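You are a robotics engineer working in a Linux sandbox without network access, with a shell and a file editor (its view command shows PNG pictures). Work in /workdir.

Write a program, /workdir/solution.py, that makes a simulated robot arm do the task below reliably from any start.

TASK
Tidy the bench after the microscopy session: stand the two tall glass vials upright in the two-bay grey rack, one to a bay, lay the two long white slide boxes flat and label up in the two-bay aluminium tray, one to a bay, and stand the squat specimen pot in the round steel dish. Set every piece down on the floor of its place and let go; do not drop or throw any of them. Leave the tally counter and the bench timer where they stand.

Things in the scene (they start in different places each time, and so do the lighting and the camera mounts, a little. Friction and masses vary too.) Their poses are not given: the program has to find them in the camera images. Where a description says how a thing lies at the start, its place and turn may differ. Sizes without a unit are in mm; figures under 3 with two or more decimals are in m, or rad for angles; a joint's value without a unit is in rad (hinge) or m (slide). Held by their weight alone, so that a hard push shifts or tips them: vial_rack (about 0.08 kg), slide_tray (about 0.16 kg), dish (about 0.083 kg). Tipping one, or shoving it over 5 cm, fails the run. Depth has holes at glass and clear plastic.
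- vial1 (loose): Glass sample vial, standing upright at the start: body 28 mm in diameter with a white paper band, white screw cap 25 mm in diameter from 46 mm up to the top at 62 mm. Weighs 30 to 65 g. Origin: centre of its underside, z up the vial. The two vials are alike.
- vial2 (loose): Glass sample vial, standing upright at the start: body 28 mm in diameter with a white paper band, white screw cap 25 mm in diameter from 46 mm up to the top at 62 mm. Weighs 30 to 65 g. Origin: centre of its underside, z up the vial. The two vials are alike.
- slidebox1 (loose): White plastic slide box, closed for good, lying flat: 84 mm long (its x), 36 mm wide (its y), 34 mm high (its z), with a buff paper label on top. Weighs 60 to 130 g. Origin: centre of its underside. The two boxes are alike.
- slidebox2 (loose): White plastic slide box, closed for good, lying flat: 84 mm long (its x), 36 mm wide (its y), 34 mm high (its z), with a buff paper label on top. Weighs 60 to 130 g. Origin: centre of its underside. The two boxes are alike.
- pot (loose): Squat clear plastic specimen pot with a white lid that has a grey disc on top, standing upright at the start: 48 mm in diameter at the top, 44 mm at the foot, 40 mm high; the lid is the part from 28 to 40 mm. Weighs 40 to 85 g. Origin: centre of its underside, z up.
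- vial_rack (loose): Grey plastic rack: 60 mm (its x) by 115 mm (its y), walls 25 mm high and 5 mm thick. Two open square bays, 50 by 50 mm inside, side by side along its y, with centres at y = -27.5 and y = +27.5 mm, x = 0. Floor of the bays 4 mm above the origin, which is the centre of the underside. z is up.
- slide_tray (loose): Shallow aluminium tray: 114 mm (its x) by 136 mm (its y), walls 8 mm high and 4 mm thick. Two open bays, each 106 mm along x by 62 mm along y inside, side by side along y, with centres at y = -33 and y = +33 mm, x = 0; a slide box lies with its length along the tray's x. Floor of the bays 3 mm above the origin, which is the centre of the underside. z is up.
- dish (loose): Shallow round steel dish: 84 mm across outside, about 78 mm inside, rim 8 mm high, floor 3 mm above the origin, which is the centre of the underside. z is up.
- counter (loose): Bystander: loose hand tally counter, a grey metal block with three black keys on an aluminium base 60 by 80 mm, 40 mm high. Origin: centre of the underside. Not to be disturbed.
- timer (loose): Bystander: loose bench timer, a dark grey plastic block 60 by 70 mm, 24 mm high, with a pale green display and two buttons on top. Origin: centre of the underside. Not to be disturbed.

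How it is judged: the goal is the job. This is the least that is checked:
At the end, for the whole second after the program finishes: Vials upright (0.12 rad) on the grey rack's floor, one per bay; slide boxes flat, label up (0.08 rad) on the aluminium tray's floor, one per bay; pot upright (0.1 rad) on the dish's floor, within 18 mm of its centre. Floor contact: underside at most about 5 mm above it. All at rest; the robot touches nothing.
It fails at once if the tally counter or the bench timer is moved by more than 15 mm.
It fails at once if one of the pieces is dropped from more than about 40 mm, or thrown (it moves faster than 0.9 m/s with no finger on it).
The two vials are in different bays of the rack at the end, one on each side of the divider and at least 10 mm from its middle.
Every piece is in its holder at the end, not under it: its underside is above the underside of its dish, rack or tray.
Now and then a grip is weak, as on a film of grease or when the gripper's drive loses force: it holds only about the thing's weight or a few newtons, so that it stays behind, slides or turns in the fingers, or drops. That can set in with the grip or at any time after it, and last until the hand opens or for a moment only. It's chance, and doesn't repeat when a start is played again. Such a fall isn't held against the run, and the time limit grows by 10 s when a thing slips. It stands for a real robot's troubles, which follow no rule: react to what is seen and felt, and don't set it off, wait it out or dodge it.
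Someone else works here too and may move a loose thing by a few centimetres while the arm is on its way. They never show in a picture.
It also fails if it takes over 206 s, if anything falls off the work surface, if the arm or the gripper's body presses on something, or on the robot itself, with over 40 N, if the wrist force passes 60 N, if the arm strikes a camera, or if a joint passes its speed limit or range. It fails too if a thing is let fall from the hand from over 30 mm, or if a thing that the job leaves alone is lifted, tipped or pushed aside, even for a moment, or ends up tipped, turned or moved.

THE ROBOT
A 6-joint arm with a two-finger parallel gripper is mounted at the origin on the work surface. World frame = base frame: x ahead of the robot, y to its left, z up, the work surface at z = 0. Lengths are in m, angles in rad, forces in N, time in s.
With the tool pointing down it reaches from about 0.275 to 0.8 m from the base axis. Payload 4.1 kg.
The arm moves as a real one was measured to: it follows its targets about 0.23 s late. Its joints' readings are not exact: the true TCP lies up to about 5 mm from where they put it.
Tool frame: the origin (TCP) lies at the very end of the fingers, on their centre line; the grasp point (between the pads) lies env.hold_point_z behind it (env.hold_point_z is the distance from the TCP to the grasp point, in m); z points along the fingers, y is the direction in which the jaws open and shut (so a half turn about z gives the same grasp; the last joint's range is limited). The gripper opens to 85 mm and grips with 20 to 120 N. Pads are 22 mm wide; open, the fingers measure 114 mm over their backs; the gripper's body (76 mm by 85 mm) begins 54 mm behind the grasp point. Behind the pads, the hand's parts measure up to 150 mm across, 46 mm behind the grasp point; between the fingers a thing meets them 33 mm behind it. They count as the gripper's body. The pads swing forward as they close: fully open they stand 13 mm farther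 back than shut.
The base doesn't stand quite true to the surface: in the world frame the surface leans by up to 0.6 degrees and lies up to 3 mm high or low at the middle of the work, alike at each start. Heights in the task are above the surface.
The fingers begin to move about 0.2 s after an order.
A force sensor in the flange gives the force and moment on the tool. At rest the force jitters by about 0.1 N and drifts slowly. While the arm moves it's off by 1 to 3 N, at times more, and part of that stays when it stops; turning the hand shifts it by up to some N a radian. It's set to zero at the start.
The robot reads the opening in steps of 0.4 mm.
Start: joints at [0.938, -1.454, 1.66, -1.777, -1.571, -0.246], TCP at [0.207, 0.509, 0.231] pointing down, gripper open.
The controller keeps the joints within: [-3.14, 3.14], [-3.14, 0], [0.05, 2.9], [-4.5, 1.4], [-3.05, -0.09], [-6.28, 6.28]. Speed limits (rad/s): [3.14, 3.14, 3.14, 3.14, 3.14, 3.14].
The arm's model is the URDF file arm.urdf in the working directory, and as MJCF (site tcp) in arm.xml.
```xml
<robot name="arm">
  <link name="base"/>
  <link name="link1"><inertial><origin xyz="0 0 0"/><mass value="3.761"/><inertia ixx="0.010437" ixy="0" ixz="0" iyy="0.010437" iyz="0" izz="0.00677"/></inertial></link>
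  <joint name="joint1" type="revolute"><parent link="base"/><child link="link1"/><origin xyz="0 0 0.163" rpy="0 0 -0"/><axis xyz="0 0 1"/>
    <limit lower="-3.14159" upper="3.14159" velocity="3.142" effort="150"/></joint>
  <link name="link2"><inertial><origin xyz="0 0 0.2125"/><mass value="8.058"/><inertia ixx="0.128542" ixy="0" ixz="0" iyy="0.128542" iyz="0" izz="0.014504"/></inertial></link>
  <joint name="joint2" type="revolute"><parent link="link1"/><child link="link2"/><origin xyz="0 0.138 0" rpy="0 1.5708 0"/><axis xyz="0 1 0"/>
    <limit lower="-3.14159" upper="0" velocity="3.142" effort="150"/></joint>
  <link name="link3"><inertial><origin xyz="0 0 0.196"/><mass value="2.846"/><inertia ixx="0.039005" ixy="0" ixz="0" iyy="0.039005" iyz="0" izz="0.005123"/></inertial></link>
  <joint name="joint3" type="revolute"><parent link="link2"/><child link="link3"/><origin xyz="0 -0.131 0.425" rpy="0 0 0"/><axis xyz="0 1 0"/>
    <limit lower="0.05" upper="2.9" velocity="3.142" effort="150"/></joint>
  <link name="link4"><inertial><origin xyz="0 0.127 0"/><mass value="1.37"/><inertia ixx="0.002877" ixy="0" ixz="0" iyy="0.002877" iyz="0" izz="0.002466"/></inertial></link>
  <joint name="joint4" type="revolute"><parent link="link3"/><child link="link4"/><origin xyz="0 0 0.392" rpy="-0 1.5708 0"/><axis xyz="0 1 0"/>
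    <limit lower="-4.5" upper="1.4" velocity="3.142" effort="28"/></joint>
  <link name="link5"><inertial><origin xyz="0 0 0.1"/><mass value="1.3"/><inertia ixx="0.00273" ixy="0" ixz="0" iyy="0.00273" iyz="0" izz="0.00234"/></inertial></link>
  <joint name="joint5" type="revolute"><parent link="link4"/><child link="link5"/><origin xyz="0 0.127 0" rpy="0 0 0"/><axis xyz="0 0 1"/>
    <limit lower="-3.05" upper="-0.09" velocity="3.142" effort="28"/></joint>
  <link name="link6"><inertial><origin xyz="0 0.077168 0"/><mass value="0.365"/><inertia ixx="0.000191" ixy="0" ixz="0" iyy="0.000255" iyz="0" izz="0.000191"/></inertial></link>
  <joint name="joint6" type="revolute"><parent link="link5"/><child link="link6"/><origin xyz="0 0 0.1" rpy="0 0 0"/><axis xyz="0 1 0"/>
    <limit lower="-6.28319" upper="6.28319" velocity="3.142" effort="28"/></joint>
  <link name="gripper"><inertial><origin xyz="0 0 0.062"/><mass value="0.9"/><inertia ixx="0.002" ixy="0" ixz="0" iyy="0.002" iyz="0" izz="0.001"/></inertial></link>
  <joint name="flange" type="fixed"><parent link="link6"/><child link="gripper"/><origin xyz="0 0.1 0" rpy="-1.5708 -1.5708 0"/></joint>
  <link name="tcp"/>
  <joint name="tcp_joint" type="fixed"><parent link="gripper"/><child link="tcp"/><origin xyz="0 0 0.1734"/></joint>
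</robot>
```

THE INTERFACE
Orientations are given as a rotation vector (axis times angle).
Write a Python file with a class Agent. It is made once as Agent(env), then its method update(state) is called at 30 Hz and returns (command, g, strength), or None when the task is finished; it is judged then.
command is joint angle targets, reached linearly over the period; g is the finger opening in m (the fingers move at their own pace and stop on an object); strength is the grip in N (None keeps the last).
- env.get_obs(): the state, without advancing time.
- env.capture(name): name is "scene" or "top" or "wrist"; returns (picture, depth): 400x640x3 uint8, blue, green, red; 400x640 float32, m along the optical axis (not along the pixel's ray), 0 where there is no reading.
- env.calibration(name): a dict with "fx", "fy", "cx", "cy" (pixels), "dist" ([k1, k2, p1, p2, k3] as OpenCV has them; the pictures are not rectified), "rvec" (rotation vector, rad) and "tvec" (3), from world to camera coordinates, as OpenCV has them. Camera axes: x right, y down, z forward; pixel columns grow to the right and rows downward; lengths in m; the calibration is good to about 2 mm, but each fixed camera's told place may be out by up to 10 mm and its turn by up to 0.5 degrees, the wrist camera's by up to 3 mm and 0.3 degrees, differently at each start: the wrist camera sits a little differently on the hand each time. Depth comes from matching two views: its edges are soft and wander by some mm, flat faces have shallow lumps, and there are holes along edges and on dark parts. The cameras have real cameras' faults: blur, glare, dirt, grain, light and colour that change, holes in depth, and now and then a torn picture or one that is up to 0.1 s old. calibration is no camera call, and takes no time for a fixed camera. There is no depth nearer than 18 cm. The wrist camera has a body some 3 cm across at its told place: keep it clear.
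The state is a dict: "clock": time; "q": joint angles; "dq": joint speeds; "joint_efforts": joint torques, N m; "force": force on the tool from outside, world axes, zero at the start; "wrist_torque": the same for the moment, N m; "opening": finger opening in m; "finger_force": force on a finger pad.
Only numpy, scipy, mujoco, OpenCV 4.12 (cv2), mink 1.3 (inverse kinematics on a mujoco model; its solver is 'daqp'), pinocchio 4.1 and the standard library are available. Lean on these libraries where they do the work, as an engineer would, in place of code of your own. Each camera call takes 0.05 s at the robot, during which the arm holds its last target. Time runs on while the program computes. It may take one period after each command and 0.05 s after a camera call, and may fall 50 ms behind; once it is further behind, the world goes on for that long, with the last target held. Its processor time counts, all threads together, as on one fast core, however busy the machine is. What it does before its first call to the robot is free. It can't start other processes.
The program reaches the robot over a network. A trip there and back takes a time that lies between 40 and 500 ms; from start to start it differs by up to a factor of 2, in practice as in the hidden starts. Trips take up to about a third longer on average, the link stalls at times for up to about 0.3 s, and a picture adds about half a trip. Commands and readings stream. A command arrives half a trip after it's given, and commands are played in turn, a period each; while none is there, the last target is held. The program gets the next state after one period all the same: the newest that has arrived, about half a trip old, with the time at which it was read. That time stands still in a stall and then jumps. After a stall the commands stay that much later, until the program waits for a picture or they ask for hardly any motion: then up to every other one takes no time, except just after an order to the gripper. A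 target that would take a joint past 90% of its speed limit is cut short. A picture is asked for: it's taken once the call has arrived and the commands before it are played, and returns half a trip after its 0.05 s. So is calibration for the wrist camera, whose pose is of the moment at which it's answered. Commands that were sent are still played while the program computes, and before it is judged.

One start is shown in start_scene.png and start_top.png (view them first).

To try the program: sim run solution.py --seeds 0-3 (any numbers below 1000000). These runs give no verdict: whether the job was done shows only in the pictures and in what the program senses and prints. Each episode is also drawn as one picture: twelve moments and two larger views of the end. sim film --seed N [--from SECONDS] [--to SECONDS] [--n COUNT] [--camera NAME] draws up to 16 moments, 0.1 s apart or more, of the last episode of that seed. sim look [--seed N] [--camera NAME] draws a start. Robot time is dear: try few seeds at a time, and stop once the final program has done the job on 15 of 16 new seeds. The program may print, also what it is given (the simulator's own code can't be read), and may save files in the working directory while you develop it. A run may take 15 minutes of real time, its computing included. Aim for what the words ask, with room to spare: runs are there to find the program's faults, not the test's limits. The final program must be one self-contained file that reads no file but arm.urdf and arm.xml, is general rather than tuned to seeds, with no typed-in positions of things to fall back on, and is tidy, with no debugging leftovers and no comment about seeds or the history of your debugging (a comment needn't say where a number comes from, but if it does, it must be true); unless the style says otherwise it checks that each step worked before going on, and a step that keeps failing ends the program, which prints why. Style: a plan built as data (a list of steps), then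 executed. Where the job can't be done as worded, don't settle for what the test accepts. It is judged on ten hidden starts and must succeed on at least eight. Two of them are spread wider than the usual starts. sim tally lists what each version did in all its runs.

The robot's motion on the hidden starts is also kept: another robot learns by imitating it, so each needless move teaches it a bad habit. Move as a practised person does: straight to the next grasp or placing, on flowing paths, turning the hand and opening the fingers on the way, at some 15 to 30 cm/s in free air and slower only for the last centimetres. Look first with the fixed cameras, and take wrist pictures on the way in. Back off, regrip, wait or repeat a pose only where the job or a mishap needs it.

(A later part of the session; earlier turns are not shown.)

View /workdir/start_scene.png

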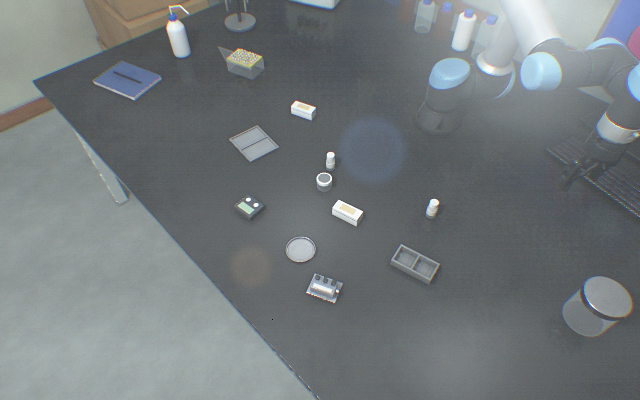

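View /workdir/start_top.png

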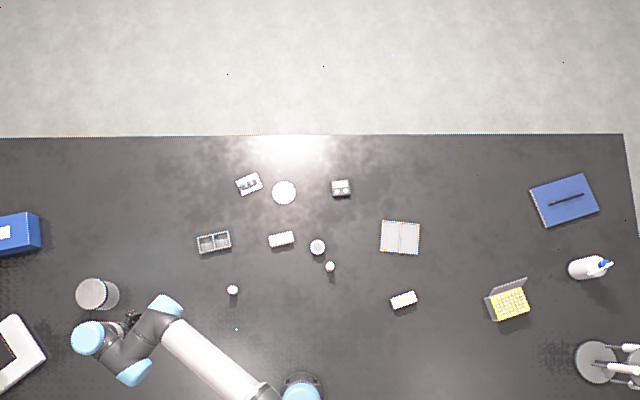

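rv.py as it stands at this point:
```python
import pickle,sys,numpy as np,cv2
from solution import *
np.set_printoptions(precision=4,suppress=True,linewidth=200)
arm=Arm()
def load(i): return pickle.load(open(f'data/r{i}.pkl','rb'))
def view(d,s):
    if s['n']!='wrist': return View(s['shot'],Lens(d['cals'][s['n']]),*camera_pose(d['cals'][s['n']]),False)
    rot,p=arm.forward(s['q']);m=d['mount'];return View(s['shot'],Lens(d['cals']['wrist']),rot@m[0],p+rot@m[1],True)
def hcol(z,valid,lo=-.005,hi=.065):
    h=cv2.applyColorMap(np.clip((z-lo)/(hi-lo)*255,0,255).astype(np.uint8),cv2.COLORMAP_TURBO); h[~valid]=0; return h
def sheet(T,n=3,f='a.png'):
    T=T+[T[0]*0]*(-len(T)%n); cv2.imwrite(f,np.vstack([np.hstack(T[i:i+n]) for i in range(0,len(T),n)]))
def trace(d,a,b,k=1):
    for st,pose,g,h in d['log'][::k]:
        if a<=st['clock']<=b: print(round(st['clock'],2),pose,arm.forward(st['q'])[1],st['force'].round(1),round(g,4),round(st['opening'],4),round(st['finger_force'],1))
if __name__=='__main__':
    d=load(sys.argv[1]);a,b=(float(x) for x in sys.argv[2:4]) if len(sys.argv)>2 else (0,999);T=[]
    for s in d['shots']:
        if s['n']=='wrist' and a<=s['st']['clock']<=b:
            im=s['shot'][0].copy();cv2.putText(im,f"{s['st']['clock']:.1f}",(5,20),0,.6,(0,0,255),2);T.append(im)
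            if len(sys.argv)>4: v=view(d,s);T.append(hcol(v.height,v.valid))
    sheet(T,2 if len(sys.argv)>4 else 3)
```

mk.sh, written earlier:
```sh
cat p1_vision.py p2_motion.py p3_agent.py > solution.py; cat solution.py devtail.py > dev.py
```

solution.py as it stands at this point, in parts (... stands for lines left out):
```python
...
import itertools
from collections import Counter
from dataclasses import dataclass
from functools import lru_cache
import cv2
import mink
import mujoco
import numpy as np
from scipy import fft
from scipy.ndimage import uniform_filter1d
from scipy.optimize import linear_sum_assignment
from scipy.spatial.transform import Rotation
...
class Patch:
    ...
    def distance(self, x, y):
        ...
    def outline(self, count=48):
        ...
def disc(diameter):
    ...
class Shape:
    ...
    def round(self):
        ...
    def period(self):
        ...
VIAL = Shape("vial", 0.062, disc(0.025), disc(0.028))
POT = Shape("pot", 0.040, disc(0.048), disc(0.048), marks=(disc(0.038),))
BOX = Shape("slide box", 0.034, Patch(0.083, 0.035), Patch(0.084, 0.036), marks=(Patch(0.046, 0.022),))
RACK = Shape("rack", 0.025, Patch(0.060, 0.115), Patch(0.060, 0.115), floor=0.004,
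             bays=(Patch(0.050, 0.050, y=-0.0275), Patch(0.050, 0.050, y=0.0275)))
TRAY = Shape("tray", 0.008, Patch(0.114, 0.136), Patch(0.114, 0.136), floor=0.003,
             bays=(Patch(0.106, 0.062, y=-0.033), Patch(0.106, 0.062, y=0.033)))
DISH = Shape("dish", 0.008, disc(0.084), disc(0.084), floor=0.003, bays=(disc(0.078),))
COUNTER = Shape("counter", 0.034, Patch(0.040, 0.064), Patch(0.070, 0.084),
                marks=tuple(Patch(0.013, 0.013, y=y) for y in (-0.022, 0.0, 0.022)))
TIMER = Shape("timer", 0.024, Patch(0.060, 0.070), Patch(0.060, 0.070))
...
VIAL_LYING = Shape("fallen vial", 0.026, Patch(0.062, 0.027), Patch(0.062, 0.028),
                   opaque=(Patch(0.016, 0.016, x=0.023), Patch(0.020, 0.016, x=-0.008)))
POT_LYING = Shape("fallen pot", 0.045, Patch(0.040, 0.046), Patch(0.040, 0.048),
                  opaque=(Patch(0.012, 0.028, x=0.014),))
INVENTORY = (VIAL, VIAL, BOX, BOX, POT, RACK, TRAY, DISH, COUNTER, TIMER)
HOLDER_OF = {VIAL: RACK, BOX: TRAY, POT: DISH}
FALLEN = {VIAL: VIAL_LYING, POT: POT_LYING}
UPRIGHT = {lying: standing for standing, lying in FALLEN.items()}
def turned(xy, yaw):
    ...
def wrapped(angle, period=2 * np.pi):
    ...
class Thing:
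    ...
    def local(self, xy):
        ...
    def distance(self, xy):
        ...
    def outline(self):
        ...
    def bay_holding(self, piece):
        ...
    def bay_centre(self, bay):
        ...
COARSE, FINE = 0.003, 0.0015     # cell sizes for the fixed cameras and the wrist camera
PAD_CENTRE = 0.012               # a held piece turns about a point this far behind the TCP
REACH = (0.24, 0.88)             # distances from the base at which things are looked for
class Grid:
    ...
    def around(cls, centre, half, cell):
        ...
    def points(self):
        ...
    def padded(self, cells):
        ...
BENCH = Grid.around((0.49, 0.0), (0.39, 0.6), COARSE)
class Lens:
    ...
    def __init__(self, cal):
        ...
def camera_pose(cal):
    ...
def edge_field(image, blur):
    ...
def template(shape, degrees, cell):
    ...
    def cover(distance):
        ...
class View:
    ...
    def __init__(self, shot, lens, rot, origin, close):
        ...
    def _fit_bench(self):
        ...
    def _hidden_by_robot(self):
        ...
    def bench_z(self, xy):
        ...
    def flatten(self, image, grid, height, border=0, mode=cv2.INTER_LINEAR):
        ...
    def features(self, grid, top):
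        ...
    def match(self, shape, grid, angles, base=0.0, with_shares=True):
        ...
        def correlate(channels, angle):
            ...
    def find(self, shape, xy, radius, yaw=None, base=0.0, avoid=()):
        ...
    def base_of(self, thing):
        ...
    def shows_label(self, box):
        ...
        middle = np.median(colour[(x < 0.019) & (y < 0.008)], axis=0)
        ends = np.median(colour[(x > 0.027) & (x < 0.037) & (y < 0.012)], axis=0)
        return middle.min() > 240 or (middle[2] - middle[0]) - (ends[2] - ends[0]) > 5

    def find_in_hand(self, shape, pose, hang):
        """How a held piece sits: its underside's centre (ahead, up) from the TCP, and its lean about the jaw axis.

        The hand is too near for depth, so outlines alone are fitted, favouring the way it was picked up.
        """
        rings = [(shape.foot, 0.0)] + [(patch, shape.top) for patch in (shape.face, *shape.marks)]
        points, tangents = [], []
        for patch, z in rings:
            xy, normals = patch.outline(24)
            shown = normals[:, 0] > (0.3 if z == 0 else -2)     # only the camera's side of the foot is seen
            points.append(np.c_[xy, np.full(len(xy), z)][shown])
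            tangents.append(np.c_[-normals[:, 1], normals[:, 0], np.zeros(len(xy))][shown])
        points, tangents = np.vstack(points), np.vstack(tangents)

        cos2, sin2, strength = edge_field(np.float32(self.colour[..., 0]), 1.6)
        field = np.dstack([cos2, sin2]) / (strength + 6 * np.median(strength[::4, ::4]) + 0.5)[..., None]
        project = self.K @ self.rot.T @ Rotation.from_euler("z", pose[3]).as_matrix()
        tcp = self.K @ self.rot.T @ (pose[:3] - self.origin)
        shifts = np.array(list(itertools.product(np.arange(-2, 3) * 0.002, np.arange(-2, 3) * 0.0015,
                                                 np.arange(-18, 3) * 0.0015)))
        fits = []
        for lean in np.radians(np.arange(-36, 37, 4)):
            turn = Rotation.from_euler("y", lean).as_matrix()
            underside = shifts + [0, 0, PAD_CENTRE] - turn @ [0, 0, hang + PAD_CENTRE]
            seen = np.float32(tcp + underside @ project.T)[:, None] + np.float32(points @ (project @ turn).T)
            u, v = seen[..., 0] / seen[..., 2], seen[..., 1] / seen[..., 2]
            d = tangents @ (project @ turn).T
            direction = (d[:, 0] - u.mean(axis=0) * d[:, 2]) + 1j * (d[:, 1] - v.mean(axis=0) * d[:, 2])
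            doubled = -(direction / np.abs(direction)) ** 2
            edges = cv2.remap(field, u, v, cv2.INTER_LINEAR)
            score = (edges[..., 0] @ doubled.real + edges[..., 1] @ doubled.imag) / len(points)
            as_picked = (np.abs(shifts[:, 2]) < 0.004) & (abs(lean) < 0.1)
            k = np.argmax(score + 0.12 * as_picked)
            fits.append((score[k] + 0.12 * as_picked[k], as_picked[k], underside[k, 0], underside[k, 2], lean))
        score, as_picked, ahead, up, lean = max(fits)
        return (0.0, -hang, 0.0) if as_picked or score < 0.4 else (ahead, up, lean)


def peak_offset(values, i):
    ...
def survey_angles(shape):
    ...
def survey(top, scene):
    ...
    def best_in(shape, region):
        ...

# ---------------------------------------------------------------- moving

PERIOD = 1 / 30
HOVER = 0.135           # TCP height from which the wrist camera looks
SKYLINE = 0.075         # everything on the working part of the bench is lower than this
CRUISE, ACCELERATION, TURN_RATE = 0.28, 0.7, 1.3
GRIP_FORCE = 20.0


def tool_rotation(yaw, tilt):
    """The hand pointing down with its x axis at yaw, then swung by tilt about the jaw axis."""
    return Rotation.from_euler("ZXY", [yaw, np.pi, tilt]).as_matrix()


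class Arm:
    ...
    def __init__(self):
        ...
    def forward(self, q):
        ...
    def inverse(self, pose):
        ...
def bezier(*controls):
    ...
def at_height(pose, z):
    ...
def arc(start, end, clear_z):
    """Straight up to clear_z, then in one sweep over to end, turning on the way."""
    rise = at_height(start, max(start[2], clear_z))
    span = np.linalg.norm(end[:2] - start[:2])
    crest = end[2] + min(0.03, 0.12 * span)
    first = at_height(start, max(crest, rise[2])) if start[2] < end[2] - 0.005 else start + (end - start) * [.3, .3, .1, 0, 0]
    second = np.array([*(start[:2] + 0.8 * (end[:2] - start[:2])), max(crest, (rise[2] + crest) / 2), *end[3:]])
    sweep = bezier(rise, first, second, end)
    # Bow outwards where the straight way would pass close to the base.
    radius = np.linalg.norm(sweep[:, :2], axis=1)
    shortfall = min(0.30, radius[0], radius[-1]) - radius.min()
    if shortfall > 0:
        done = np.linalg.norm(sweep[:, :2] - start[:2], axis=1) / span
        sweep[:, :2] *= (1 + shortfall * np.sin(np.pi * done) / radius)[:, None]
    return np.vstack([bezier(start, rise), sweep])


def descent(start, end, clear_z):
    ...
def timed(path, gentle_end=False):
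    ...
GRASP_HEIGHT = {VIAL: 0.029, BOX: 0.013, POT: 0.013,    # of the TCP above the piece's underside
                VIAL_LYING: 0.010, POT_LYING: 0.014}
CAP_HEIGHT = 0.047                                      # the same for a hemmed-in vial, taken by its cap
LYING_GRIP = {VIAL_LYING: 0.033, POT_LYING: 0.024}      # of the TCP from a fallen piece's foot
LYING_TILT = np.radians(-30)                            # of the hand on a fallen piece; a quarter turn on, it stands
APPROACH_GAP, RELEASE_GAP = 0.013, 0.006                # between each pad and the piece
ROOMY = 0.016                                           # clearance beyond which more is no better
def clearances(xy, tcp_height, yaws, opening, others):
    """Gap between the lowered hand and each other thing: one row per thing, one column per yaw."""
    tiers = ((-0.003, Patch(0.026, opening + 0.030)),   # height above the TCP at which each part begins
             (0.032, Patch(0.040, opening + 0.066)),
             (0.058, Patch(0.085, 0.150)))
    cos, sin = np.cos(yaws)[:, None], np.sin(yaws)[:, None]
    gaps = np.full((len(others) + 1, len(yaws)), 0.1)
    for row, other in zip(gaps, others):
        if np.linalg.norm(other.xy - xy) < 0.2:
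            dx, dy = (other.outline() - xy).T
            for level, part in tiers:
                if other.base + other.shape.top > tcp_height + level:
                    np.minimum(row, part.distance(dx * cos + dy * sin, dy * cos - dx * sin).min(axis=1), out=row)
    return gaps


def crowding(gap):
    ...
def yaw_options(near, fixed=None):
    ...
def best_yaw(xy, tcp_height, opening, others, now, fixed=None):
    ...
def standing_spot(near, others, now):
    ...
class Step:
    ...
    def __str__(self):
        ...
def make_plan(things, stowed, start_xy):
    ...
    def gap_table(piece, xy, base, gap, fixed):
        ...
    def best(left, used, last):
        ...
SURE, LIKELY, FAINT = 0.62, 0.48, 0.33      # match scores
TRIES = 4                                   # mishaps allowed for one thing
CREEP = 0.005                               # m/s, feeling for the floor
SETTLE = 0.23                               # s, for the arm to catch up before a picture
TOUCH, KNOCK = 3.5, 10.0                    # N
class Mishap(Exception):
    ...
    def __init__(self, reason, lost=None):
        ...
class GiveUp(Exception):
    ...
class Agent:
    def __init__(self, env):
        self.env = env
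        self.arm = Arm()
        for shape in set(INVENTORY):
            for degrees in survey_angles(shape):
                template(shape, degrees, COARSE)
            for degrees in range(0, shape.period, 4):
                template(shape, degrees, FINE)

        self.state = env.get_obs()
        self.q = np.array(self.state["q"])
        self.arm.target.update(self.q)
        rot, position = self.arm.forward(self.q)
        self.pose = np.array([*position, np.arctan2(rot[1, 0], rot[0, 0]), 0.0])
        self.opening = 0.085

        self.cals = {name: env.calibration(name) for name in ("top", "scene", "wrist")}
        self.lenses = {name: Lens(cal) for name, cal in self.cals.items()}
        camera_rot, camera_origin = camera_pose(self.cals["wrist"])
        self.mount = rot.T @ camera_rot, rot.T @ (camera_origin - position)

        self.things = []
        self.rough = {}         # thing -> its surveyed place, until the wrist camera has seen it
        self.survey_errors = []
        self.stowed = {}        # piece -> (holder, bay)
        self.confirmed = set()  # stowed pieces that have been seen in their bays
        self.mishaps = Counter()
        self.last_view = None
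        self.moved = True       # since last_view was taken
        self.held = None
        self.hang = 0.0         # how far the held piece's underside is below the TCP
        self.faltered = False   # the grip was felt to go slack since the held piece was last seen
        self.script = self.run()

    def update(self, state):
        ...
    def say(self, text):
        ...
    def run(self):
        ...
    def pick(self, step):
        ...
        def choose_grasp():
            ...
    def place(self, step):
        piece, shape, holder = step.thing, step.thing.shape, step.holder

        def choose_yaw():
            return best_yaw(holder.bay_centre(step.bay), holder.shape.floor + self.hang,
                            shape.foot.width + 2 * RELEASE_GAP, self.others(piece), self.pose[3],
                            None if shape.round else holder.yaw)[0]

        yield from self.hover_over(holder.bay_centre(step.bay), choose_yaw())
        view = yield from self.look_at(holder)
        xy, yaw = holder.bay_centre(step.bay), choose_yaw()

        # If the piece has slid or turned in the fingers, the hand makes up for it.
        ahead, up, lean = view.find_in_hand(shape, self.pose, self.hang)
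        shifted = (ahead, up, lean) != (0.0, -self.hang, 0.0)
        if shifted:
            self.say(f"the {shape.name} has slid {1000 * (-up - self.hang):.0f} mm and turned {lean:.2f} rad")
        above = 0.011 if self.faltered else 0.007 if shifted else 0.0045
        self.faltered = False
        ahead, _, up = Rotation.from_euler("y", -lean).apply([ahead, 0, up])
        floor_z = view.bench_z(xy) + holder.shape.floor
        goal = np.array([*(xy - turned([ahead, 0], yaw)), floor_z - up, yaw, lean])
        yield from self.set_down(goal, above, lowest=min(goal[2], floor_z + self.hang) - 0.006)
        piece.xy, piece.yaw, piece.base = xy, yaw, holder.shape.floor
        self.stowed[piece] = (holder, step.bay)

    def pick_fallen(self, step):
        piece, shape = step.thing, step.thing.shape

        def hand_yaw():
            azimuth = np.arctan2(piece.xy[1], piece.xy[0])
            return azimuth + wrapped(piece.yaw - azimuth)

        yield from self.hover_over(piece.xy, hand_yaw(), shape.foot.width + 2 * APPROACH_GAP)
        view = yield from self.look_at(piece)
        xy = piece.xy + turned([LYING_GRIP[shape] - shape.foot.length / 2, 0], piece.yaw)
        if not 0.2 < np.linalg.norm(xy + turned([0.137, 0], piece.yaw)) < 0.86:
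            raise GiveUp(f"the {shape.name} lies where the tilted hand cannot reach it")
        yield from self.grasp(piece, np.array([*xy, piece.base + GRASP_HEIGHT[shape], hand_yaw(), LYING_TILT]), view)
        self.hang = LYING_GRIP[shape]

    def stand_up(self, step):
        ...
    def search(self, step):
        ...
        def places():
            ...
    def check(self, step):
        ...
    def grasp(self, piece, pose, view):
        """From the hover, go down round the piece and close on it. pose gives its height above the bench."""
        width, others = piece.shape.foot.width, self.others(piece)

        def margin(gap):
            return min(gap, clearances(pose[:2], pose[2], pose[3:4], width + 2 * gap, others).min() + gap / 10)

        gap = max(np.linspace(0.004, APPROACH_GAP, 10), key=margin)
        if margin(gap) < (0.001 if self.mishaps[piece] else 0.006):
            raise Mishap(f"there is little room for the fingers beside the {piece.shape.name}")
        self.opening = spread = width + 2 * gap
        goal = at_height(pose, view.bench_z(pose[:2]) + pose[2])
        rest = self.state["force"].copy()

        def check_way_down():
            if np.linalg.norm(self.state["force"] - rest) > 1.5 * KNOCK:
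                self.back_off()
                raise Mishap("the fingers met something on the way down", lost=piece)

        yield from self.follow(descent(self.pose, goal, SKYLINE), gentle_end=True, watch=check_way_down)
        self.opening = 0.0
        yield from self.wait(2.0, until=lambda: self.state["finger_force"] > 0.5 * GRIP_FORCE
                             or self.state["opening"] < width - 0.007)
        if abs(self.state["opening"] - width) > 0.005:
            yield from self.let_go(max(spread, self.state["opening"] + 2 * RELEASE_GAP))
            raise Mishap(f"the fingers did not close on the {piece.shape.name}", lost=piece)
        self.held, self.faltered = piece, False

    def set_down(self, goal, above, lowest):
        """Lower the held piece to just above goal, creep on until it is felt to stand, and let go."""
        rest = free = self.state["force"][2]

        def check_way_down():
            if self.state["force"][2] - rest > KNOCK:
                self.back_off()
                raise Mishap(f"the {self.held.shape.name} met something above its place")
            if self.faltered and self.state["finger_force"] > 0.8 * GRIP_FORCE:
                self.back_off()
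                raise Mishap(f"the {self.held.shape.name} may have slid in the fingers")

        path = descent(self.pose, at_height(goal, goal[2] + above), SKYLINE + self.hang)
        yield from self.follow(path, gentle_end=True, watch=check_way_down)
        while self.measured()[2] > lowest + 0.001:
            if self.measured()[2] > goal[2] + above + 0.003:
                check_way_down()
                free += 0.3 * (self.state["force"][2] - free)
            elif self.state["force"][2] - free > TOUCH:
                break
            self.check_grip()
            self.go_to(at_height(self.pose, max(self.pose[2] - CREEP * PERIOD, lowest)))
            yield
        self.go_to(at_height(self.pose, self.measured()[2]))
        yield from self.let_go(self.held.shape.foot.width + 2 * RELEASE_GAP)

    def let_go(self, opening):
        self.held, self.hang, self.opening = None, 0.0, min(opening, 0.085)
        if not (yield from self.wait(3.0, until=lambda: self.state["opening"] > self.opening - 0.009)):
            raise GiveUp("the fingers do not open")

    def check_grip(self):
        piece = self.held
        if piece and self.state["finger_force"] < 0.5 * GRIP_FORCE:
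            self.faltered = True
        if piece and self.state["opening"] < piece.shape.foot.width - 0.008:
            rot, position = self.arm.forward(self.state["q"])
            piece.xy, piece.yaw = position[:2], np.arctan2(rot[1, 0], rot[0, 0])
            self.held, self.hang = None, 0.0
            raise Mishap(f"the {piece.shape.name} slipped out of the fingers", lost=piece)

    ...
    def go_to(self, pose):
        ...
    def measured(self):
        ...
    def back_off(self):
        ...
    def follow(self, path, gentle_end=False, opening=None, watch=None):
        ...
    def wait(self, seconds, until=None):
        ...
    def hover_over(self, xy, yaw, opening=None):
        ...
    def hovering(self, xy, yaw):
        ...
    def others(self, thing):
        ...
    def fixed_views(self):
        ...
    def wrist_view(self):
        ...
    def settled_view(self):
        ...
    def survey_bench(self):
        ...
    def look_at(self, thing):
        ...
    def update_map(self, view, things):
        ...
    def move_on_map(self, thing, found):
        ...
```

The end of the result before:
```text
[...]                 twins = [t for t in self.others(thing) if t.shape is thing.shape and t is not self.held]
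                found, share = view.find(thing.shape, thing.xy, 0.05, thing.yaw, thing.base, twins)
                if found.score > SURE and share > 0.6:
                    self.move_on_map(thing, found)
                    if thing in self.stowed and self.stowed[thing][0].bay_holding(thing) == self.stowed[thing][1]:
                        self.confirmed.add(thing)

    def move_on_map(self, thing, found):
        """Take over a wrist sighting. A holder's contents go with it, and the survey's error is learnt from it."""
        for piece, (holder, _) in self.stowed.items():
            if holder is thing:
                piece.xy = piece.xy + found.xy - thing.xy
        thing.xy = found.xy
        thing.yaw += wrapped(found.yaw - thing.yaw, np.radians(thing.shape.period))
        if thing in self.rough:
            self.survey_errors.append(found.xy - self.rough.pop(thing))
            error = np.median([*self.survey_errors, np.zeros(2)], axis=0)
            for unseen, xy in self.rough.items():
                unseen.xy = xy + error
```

```bash
cd /workdir; python - <<'E'
def sub(s,a,b):
    assert a in s,a
    return s.replace(a,b)
s=open('p3_agent.py').read()
s=sub(s,'''        yield from self.wait(2.0, until=lambda: self.state["finger_force"] > 0.5 * GRIP_FORCE
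                             or self.state["opening"] < width - 0.007)
''','''        yield from self.wait(2.0, until=lambda: self.gripping() or self.state["opening"] < width + 0.001)
        yield from self.wait(0.2, until=self.gripping)
''')
s=sub(s,'''        if piece and self.state["finger_force"] < 0.5 * GRIP_FORCE:''','''        if piece and not self.gripping():''')
s=sub(s,'''    def check_grip(self):
''','''    def gripping(self):
        return self.state["finger_force"] > 0.5 * GRIP_FORCE

    def check_grip(self):
''')
s=sub(s,'''                self.back_off()
                raise Mishap(f"the {self.held.shape.name} met''','''                self.back_off()
                self.faltered = True
                raise Mishap(f"the {self.held.shape.name} met''')
s=sub(s,"# the grip was felt to go slack since the held piece was last seen","# the held piece may have slid since it was last seen")
s=sub(s,'''        ahead, up, lean = view.find_in_hand(shape, self.pose, self.hang)
        shifted = (ahead, up, lean) != (0.0, -self.hang, 0.0)
''','''        shifted = view.find_in_hand(shape, self.pose, self.hang)
        ahead, up, lean = shifted or (0.0, -self.hang, 0.0)
''')
s=sub(s,'''        if not 0.2 < np.linalg.norm(xy + turned([0.137, 0], piece.yaw)) < 0.86:
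''','''        wrist = xy + turned([TOOL_LENGTH * np.sin(-LYING_TILT), 0], piece.yaw)
        if not 0.2 < np.linalg.norm(wrist) < 0.86:
''')
s=sub(s,'''creep on until it is felt to stand, and let go."""''','''creep on until it is felt to stand, and let go.

        A slack grip lets the piece slide up without a push to feel, so the creep ends at lowest.
        """''')
open('p3_agent.py','w').write(s)
s=open('p2_motion.py').read()
s=sub(s,"GRIP_FORCE = 20.0\n","GRIP_FORCE = 20.0\nTOOL_LENGTH = 0.273     # from the wrist's centre to the TCP\n")
s=sub(s,'''    first = at_height(start, max(crest, rise[2])) if start[2] < end[2] - 0.005 else start + (end - start) * [.3, .3, .1, 0, 0]
''','''    if start[2] < end[2] - 0.005:
        first = at_height(start, max(crest, rise[2]))
    else:
        first = start + (end - start) * [0.3, 0.3, 0.1, 0, 0]
''')
s=sub(s,"one row per thing, one column per yaw.","a row per thing plus a roomy one, a column per yaw.")
open('p2_motion.py','w').write(s)
s=open('p1_vision.py').read()
s=sub(s,"return (0.0, -hang, 0.0) if as_picked or score < 0.4 else","return None if as_picked or score < 0.4 else")
s=sub(s,'''        The hand is too near for depth, so outlines alone are fitted, favouring the way it was picked up.''','''        None if it sits as it was picked up. The hand is too near for depth, so outlines alone are fitted.''')
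open('p1_vision.py','w').write(s)
E
sh mk.sh; awk 'length>120{print FILENAME": "FNR": "length}' solution.py; sed -n '1,/^# -* moving/p' solution.py | sed -n '1,25p;150,260p'
cat > ends.py <<'E'
import re,cv2,numpy as np
T=[]
for sd,f in re.findall(r'seed (\d+) drawn, picture: (\S+)',open('o.txt').read()):
    im=cv2.imread(f);a=cv2.resize(im[675:,:600],(360,270));b=cv2.resize(im[800:1025,730:1080],(420,270),interpolation=cv2.INTER_CUBIC);c=cv2.resize(im[480:645,960:1140],(294,270),interpolation=cv2.INTER_CUBIC)
    t=np.hstack([a,b,c]);cv2.putText(t,sd,(5,40),0,.8,(0,0,255),2);T.append(t)
T+=[T[0]*0]*(len(T)%2);cv2.imwrite('a.png',np.vstack([np.hstack(T[i:i+2]) for i in range(0,len(T),2)]))
E
sim run solution.py --seeds 2000-2007 > o.txt; cp o.txt o1.txt; grep -vE "s  (pick|place):|printed|drawn|s  check" o.txt | sed 's/peaks (.*): //'; python ends.py
```

View /workdir/a.png

```text
"""Tidy the bench: vials into the rack, slide boxes into the tray, the pot into the dish.

The fixed cameras give a rough map, from which the job is planned as a list of steps.
Each step takes a wrist picture on its way in, is checked by sight or touch, and on a
mishap the piece is found again and the rest of the job is planned anew.
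Lengths are in m, angles in rad. "Height" is measured from the bench as the camera sees it.
"""
import itertools
from collections import Counter
from dataclasses import dataclass
from functools import lru_cache

import cv2
import mink
import mujoco
import numpy as np
from scipy import fft
from scipy.ndimage import uniform_filter1d
from scipy.optimize import linear_sum_assignment
from scipy.spatial.transform import Rotation

cv2.setNumThreads(1)


# ---------------------------------------------------------------- the things
REACH = (0.24, 0.88)             # distances from the base at which things are looked for


@dataclass(frozen=True)
class Grid:
    """Square cells on the bench; columns run along x and rows along y."""
    corner: np.ndarray
    cell: float
    size: tuple

    @classmethod
    def around(cls, centre, half, cell):
        n = np.ceil(np.broadcast_to(half, 2) / cell).astype(int)
        return cls(np.asarray(centre) - n * cell, cell, tuple(int(k) for k in 2 * n + 1))

    def points(self):
        cols, rows = np.meshgrid(np.arange(self.size[0]), np.arange(self.size[1]))
        return self.corner + self.cell * np.dstack([cols, rows])

    def padded(self, cells):
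        return Grid(self.corner - cells * self.cell, self.cell,
                    (self.size[0] + 2 * cells, self.size[1] + 2 * cells))


BENCH = Grid.around((0.49, 0.0), (0.39, 0.6), COARSE)


class Lens:
    """A camera's intrinsics, and the maps that rectify its pictures."""

    def __init__(self, cal):
        self.K = np.array([[cal["fx"], 0, cal["cx"]], [0, cal["fy"], cal["cy"]], [0, 0, 1]])
        self.maps = cv2.initUndistortRectifyMap(
            self.K, np.asarray(cal["dist"], float), None, self.K, (640, 400), cv2.CV_32FC1)
        u, v = np.meshgrid(np.arange(640), np.arange(400))
        self.rays = np.dstack([(u - cal["cx"]) / cal["fx"], (v - cal["cy"]) / cal["fy"],
                               np.ones(u.shape)]).astype(np.float32)


def camera_pose(cal):
    """Camera-to-world rotation and the camera's place."""
    rot = Rotation.from_rotvec(cal["rvec"]).as_matrix().T
    return rot, -rot @ cal["tvec"]


def edge_field(image, blur):
    """Gradient with its direction doubled, so that dark-to-light equals light-to-dark."""
    image = cv2.GaussianBlur(image, (0, 0), blur)
    gx = cv2.Sobel(image, cv2.CV_32F, 1, 0, scale=1 / 8)
    gy = cv2.Sobel(image, cv2.CV_32F, 0, 1, scale=1 / 8)
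    return gx * gx - gy * gy, 2 * gx * gy, gx * gx + gy * gy


@lru_cache(maxsize=None)
def template(shape, degrees, cell):
    """Weights for the channels of View.features."""
    half = np.hypot(shape.face.length, 0 if shape.round else shape.face.width) / 2 + 0.012
    p = turned(Grid.around((0, 0), half, cell).points(), -np.radians(degrees))
    x, y = p[..., 0], p[..., 1]

    def cover(distance):
        return np.clip(0.5 - distance / cell, 0, 1).astype(np.float32)

    edge = shape.face.distance(x, y)
    for bay in shape.bays:
        edge = np.maximum(edge, -bay.distance(x, y))
    face = cover(edge)
    rim = cover(np.abs(edge - 0.007) - 0.004)
    drawing = face - sum(0.6 * cover(mark.distance(x, y)) for mark in shape.marks)
    if shape.opaque:
        solid = sum(cover(part.distance(x, y)) for part in shape.opaque)
        face, rim = solid, rim + face - solid
    cos2, sin2, strength = edge_field(drawing, 0.6)
    total = strength.sum()
    weights = np.array([cos2 / total, sin2 / total, face / face.sum() - rim / rim.sum(), strength / total])
    return weights.astype(np.float32)


class View:
    """One picture with its depth, placed in the world and levelled to the bench."""

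    def __init__(self, shot, lens, rot, origin, close):
        picture, depth = shot
        self.K, self.rot, self.origin, self.close = lens.K, rot, origin, close
        self.cell = FINE if close else COARSE
        if close:
            picture = cv2.medianBlur(picture, 3)
        self.colour = cv2.remap(picture, *lens.maps, cv2.INTER_LINEAR, borderMode=cv2.BORDER_REPLICATE)
        self.grey = cv2.cvtColor(self.colour, cv2.COLOR_BGR2GRAY).astype(np.float32)
        depth = cv2.remap(cv2.medianBlur(depth, 3), *lens.maps, cv2.INTER_NEAREST)
        self.valid = depth > 0
        self.points = cv2.transform(lens.rays * depth[..., None], np.c_[rot, origin])
        self.plane = self._fit_bench()
        a, b, c = self.plane
        self.height = cv2.transform(self.points, np.array([[-a, -b, 1, -c]]))
        self.height[~self.valid] = -1
        self.clear = (~self._hidden_by_robot()).astype(np.float32)

    def _fit_bench(self):
        p = self.points[::5, ::5][self.valid[::5, ::5]].astype(float)
        p = p[(np.abs(p[:, 2]) < 0.03) & (np.abs(p[:, 1]) < 0.7) & (p[:, 0] > 0.1) & (p[:, 0] < 0.9)]
        if len(p) < 200:
            return np.zeros(3)
        terms = np.c_[p[:, :2], np.ones(len(p))]
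        plane = np.array([0, 0, np.percentile(p[:, 2], 35)])
        for band in (0.008, 0.004, 0.002, 0.0013, 0.0013) if self.close else (0.02, 0.012, 0.01):
            near = np.abs(p[:, 2] - terms @ plane) < band
            plane = np.linalg.lstsq(terms[near], p[near, 2], rcond=None)[0]
        return plane

    def _hidden_by_robot(self):
seed 2000: ran (51.79 s, 0.76 s of it while the program computed)
  {'wrist_N': 19.7, 'joint_speed': 0.49}; upsets: ['vial1 was moved 18 mm at 23.1 s']
      50.1 s  done: every piece was seen in its holder
seed 2001: ran (53.14 s, 0.8 s of it while the program computed)
  {'wrist_N': 14.61, 'joint_speed': 0.46}
      51.4 s  done: every piece was seen in its holder
seed 2002: ran (60.11 s, 1.02 s of it while the program computed)
  {'wrist_N': 14.92, 'joint_speed': 0.4}
      18.5 s  mishap: the vial slipped out of the fingers
      18.5 s  search: vial
      58.4 s  done: every piece was seen in its holder
seed 2003: ran (62.19 s, 1.18 s of it while the program computed)
  {'wrist_N': 19.75, 'joint_speed': 0.47}
       9.7 s  the vial has slid 25 mm and turned 0.07 rad
      20.4 s  mishap: the slide box slipped out of the fingers
      20.4 s  search: slide box
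      60.4 s  done: every piece was seen in its holder
seed 2004: ran (56.68 s, 0.54 s of it while the program computed)
  {'wrist_N': 17.85, 'joint_speed': 0.39}; upsets: ['vial1 was moved 35 mm at 14.9 s']
      54.9 s  done: every piece was seen in its holder
seed 2005: ran (56.06 s, 0.54 s of it while the program computed)
  {'wrist_N': 20.18, 'joint_speed': 0.56}; upsets: ['vial1 was moved 27 mm at 26.1 s']
      54.1 s  done: every piece was seen in its holder
seed 2006: ran (54.8 s, 0.62 s of it while the program computed)
  {'wrist_N': 18.35, 'joint_speed': 0.28}; upsets: ['vial1 was moved 24 mm at 17.0 s']
      52.7 s  done: every piece was seen in its holder
seed 2007: ran (61.29 s, 0.52 s of it while the program computed)
  {'wrist_N': 21.08, 'joint_speed': 0.42}; upsets: ['vial1 was moved 34 mm at 10.8 s']
      59.2 s  done: every piece was seen in its holder
8 run
```

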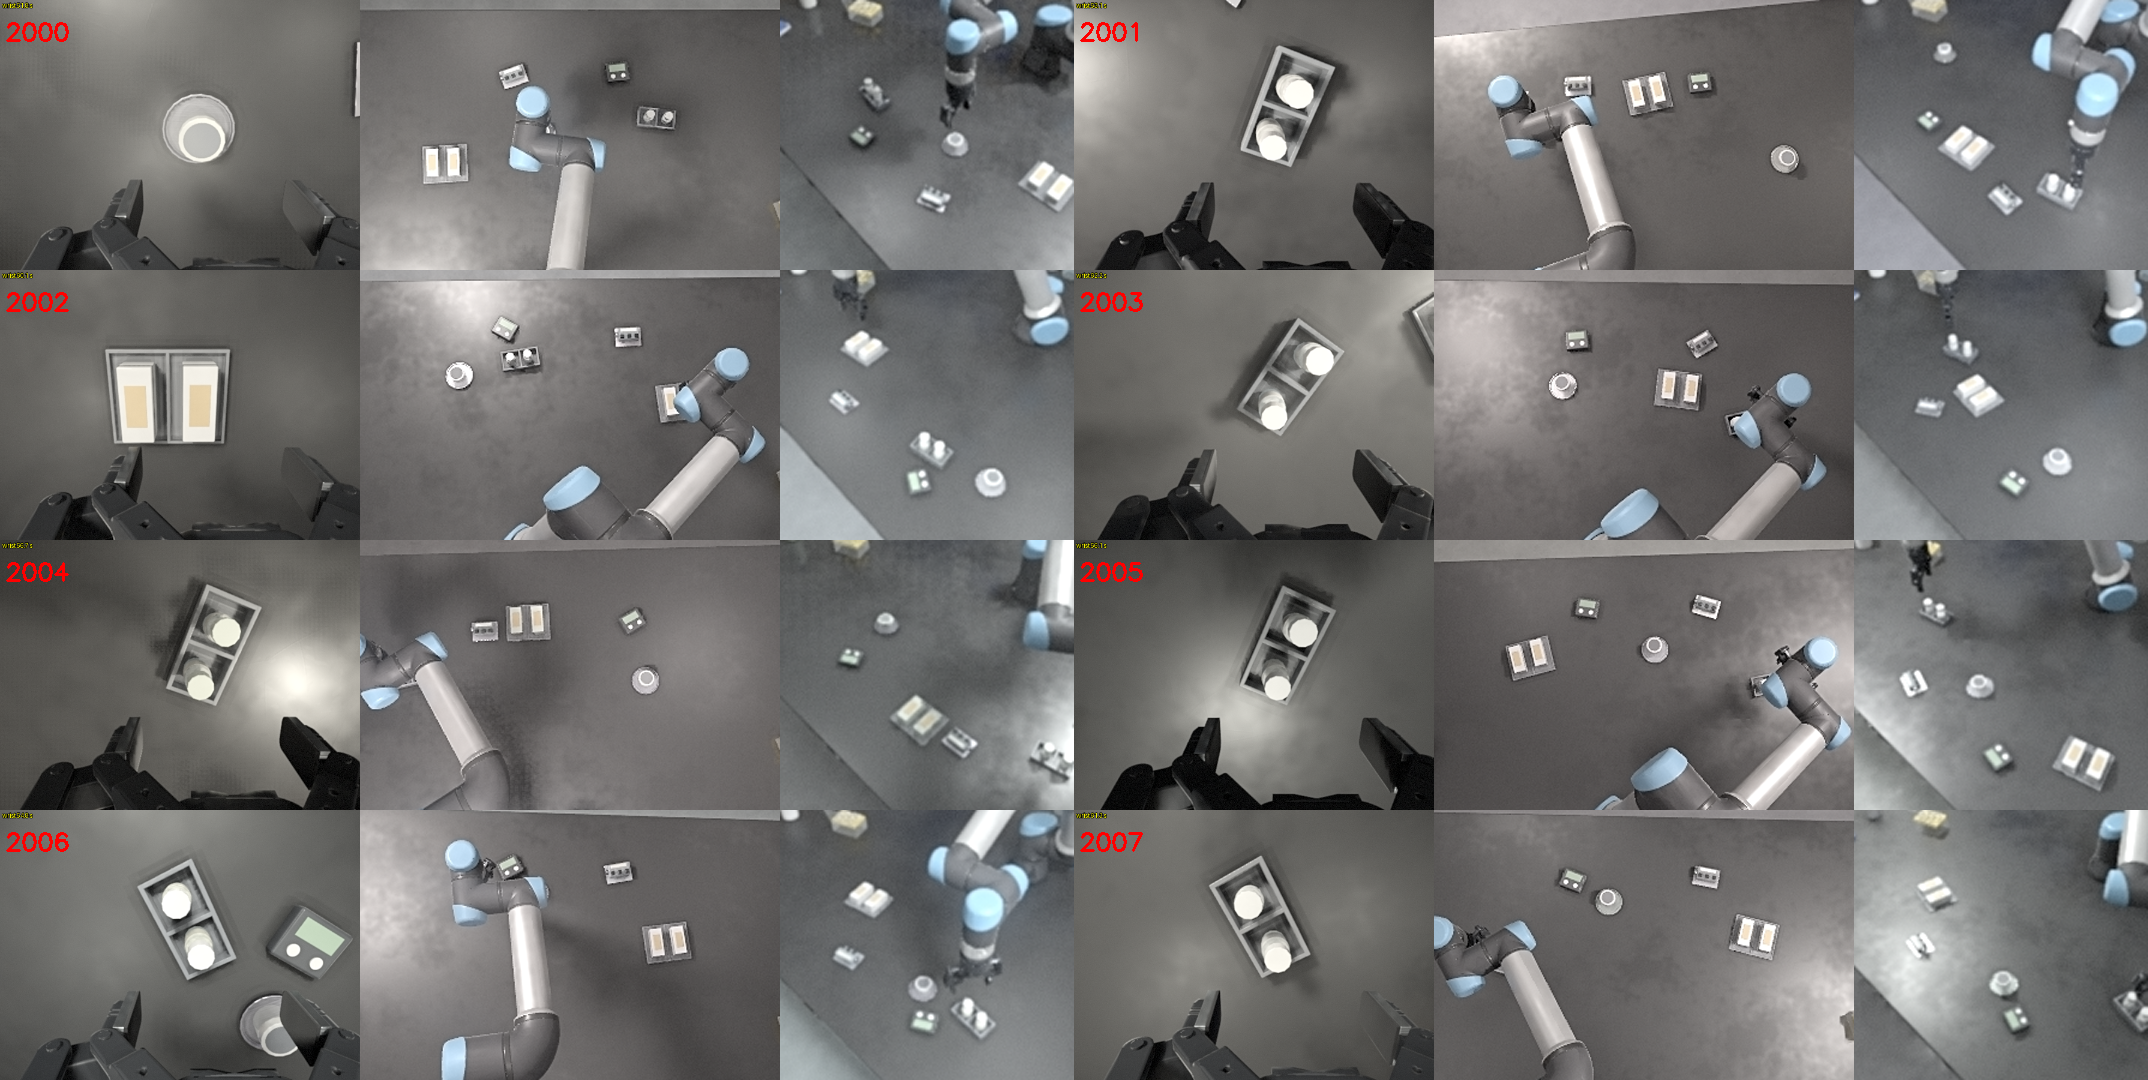

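```bash
cd /workdir; sim run solution.py --seeds 73100-73107 > o.txt; grep -vE "s  (pick|place):|printed|drawn|s  check" o.txt | sed 's/peaks (.*): //'; python ends.py
```

View /workdir/a.png

```text
seed 73100: ran (61.74 s, 0.96 s of it while the program computed)
  {'wrist_N': 24.75, 'joint_speed': 0.41}; upsets: ['vial1 was moved 34 mm at 8.5 s']
      57.5 s  mishap: the vial cannot be seen in its holder
      57.5 s  search: vial
      60.1 s  done: every piece was seen in its holder
seed 73101: ran (54.07 s, 0.92 s of it while the program computed)
  {'wrist_N': 21.35, 'joint_speed': 0.46}; upsets: ['vial1 was moved 24 mm at 3.5 s']
      52.4 s  done: every piece was seen in its holder
seed 73102: ran (58.81 s, 1.18 s of it while the program computed)
  {'wrist_N': 20.81, 'joint_speed': 0.33}; upsets: ['vial1 was moved 25 mm at 15.3 s']
      46.9 s  mishap: the pot slipped out of the fingers
      46.9 s  search: pot
      57.0 s  done: every piece was seen in its holder
seed 73103: ran (54.28 s, 1.01 s of it while the program computed)
  {'wrist_N': 20.61, 'joint_speed': 0.4}; upsets: ['vial1 was moved 33 mm at 13.5 s']
      52.5 s  done: every piece was seen in its holder
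seed 73104: ran (53.95 s, 0.77 s of it while the program computed)
  {'wrist_N': 16.0, 'joint_speed': 0.49}; upsets: ['vial1 was moved 16 mm at 2.5 s']
      52.2 s  done: every piece was seen in its holder
seed 73105: ran (54.67 s, 0.78 s of it while the program computed)
  {'wrist_N': 21.64, 'joint_speed': 0.46}; upsets: ['vial1 was moved 29 mm at 3.5 s']
      52.8 s  done: every piece was seen in its holder
seed 73106: ran (55.31 s, 0.8 s of it while the program computed)
  {'wrist_N': 17.72, 'joint_speed': 0.4}; upsets: ['vial1 was moved 17 mm at 7.4 s']
      53.5 s  done: every piece was seen in its holder
seed 73107: ran (58.24 s, 1.27 s of it while the program computed)
  {'wrist_N': 17.41, 'joint_speed': 0.47}
      16.4 s  mishap: the vial slipped out of the fingers
      16.4 s  search: vial
      56.5 s  done: every piece was seen in its holder
8 run
```

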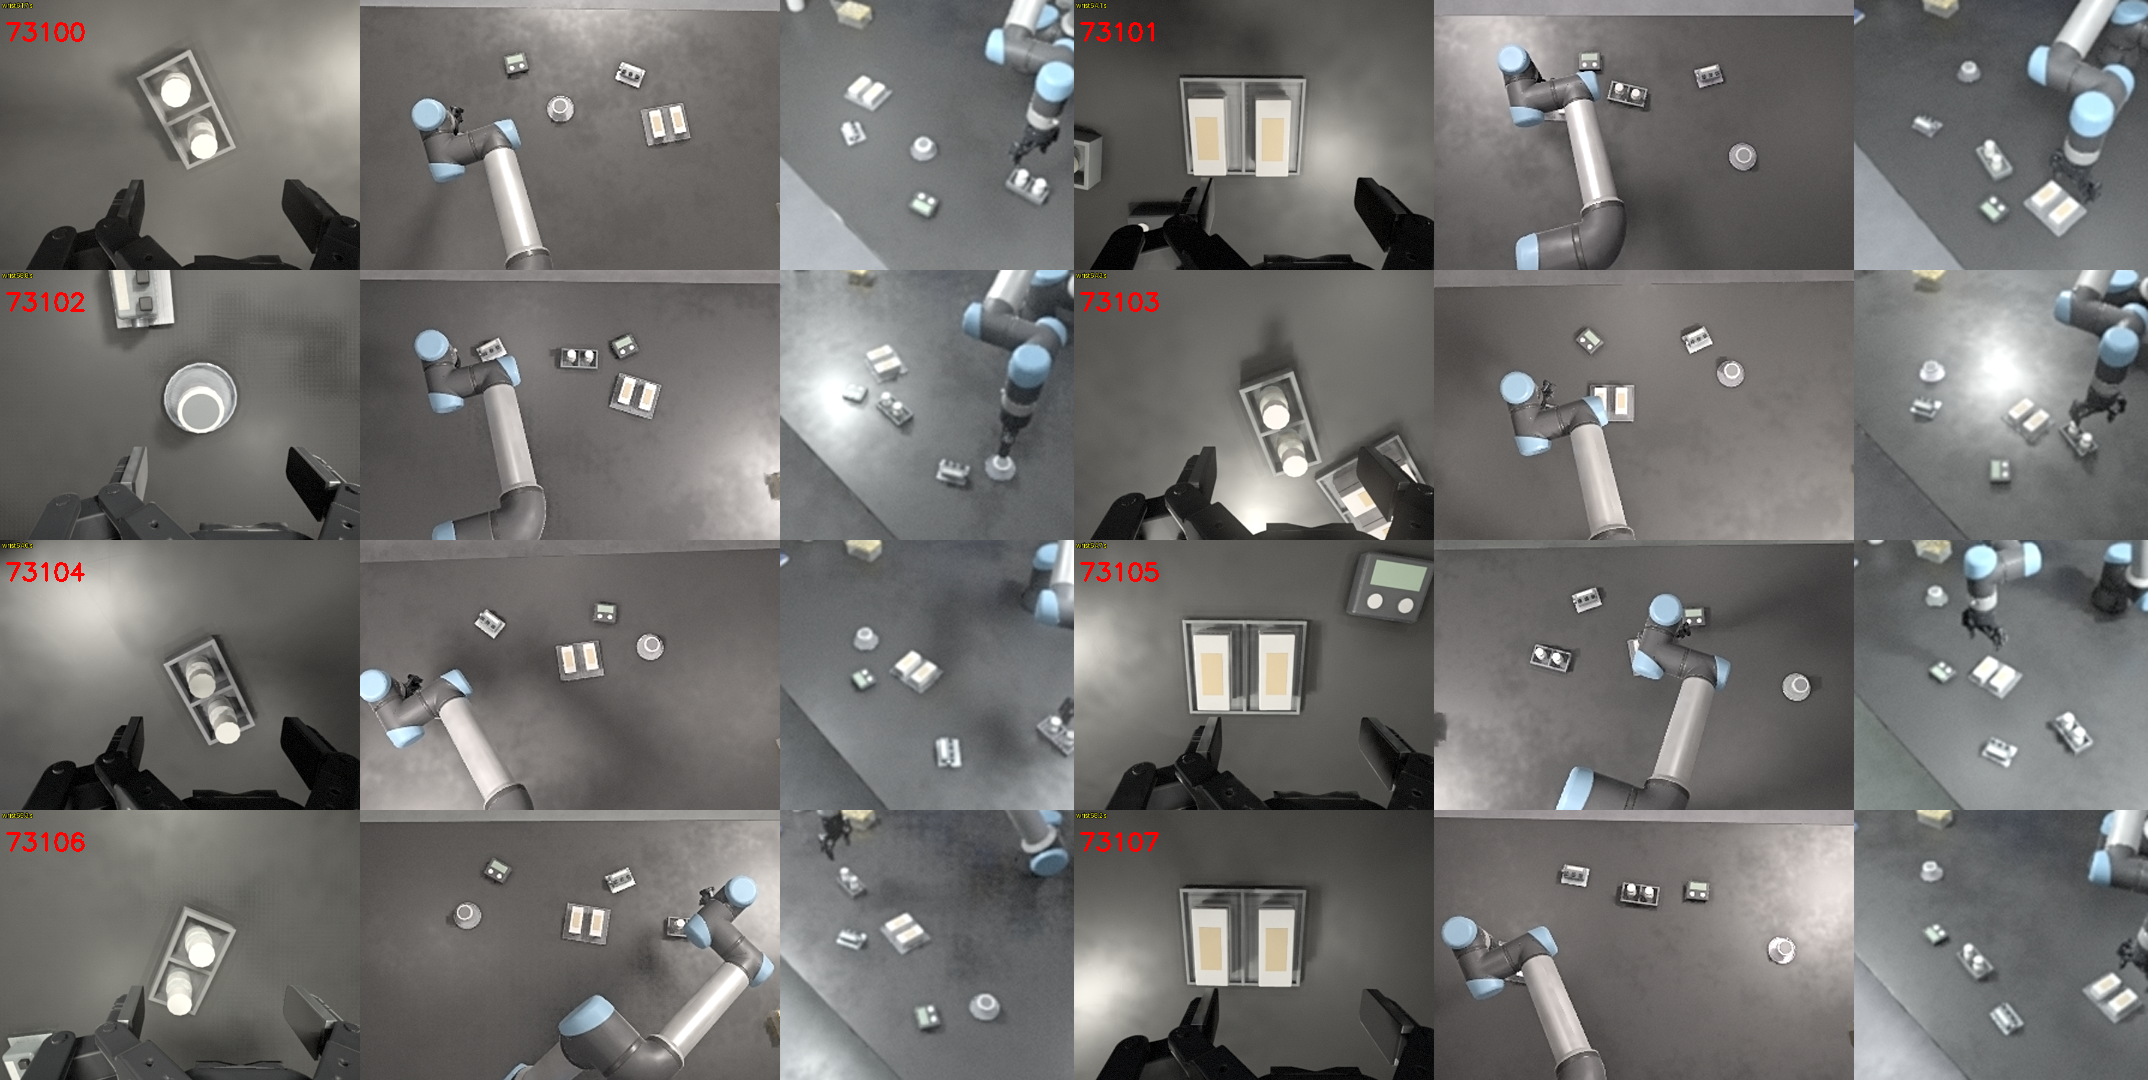

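```bash
cd /workdir; cat > mock.py <<'E'
from rv import *
import solution as S
d=load('b946');shot=[s for s in d['shots'] if 23<s['st']['clock']<24][0];st0=d['log'][0][0]
class Env:
    st=dict(st0)
    def get_obs(s): return s.st
    def calibration(s,n): return d['cals'][n]
    def capture(s,n): return shot['shot']
e=Env();a=S.Agent(e);SH={s.name:s for s in (*INVENTORY,*UPRIGHT)}
a.things=[Thing(SH[n],xy,y,b) for n,xy,y,b in shot['things']];a.arm.target.update(shot['q']);a.go_to(shot['pose'])
for step in make_plan(a.things,{},a.pose[:2]):
    for _ in getattr(a,step.action)(step):
        e.st=a.state=dict(st0,q=a.q,opening=max(a.opening,.027),finger_force=20.*(a.opening==0))
    print(step,a.pose,a.hang,step.thing.xy)
E
python mock.py; sim tally solution.py | tail -25
mkdir -p dev && mv p[123]_*.py t[0-9].py v*.py probe*.py stage*.py st.py dev.py devtail.py rv.py sm.py ends.py mock.py mk.sh o*.txt a.png b.png top.png scene.png data dev/; rm -rf __pycache__; ls; grep -nE "open\(|pickle|seed|debug" solution.py
```

```text
pick_fallen: fallen vial [ 0.5472  0.1236  0.0144  2.1443 -0.5236] 0.033 [0.5483 0.122 ]
stand_up: vial [0.5483 0.122  0.029  1.7897 1.0472] 0.0 [0.5492 0.1181]
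version 1, probe.py: 1 runs, on seeds 0; peak wrist force 0 N, highest fall 0 mm, largest shift of a thing to be left alone 0 mm
version 2, probe.py: 11 runs, on seeds 1-11; peak wrist force 0 N, highest fall 0 mm, largest shift of a thing to be left alone 0 mm
version 3, probe2.py: 1 runs, on seeds 2; peak wrist force 61 N, highest fall 0 mm, largest shift of a thing to be left alone 0 mm
version 4, probe2.py: 1 runs, on seeds 2; peak wrist force 45 N, highest fall 0 mm, largest shift of a thing to be left alone 0 mm
version 5, dev.py: 10 runs, on seeds 0-9; peak wrist force 18 N, highest fall 0 mm, largest shift of a thing to be left alone 0 mm
version 6, st.py: 1 runs, on seeds 0; peak wrist force 24 N, highest fall 0 mm, largest shift of a thing to be left alone 0 mm
version 7, st.py: 1 runs, on seeds 4; peak wrist force 14 N, highest fall 0 mm, largest shift of a thing to be left alone 0 mm
version 8, st.py: 1 runs, on seeds 5; peak wrist force 18 N, highest fall 0 mm, largest shift of a thing to be left alone 0 mm
version 9, st.py: 1 runs, on seeds 7; peak wrist force 17 N, highest fall 0 mm, largest shift of a thing to be left alone 0 mm
version 10, dev.py: 8 runs, on seeds 100-107; peak wrist force 51 N, highest fall 0 mm, largest shift of a thing to be left alone 0 mm
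version 11, dev.py: 8 runs, on seeds 108-115; peak wrist force 25 N, highest fall 3 mm, largest shift of a thing to be left alone 0 mm
version 12, solution.py as it stands: 16 runs, on seeds 2000-2007,73100-73107; peak wrist force 25 N, highest fall 1 mm, largest shift of a thing to be left alone 0 mm
arm.urdf
arm.xml
dev
pics
solution.py
start_scene.png
start_top.png
```

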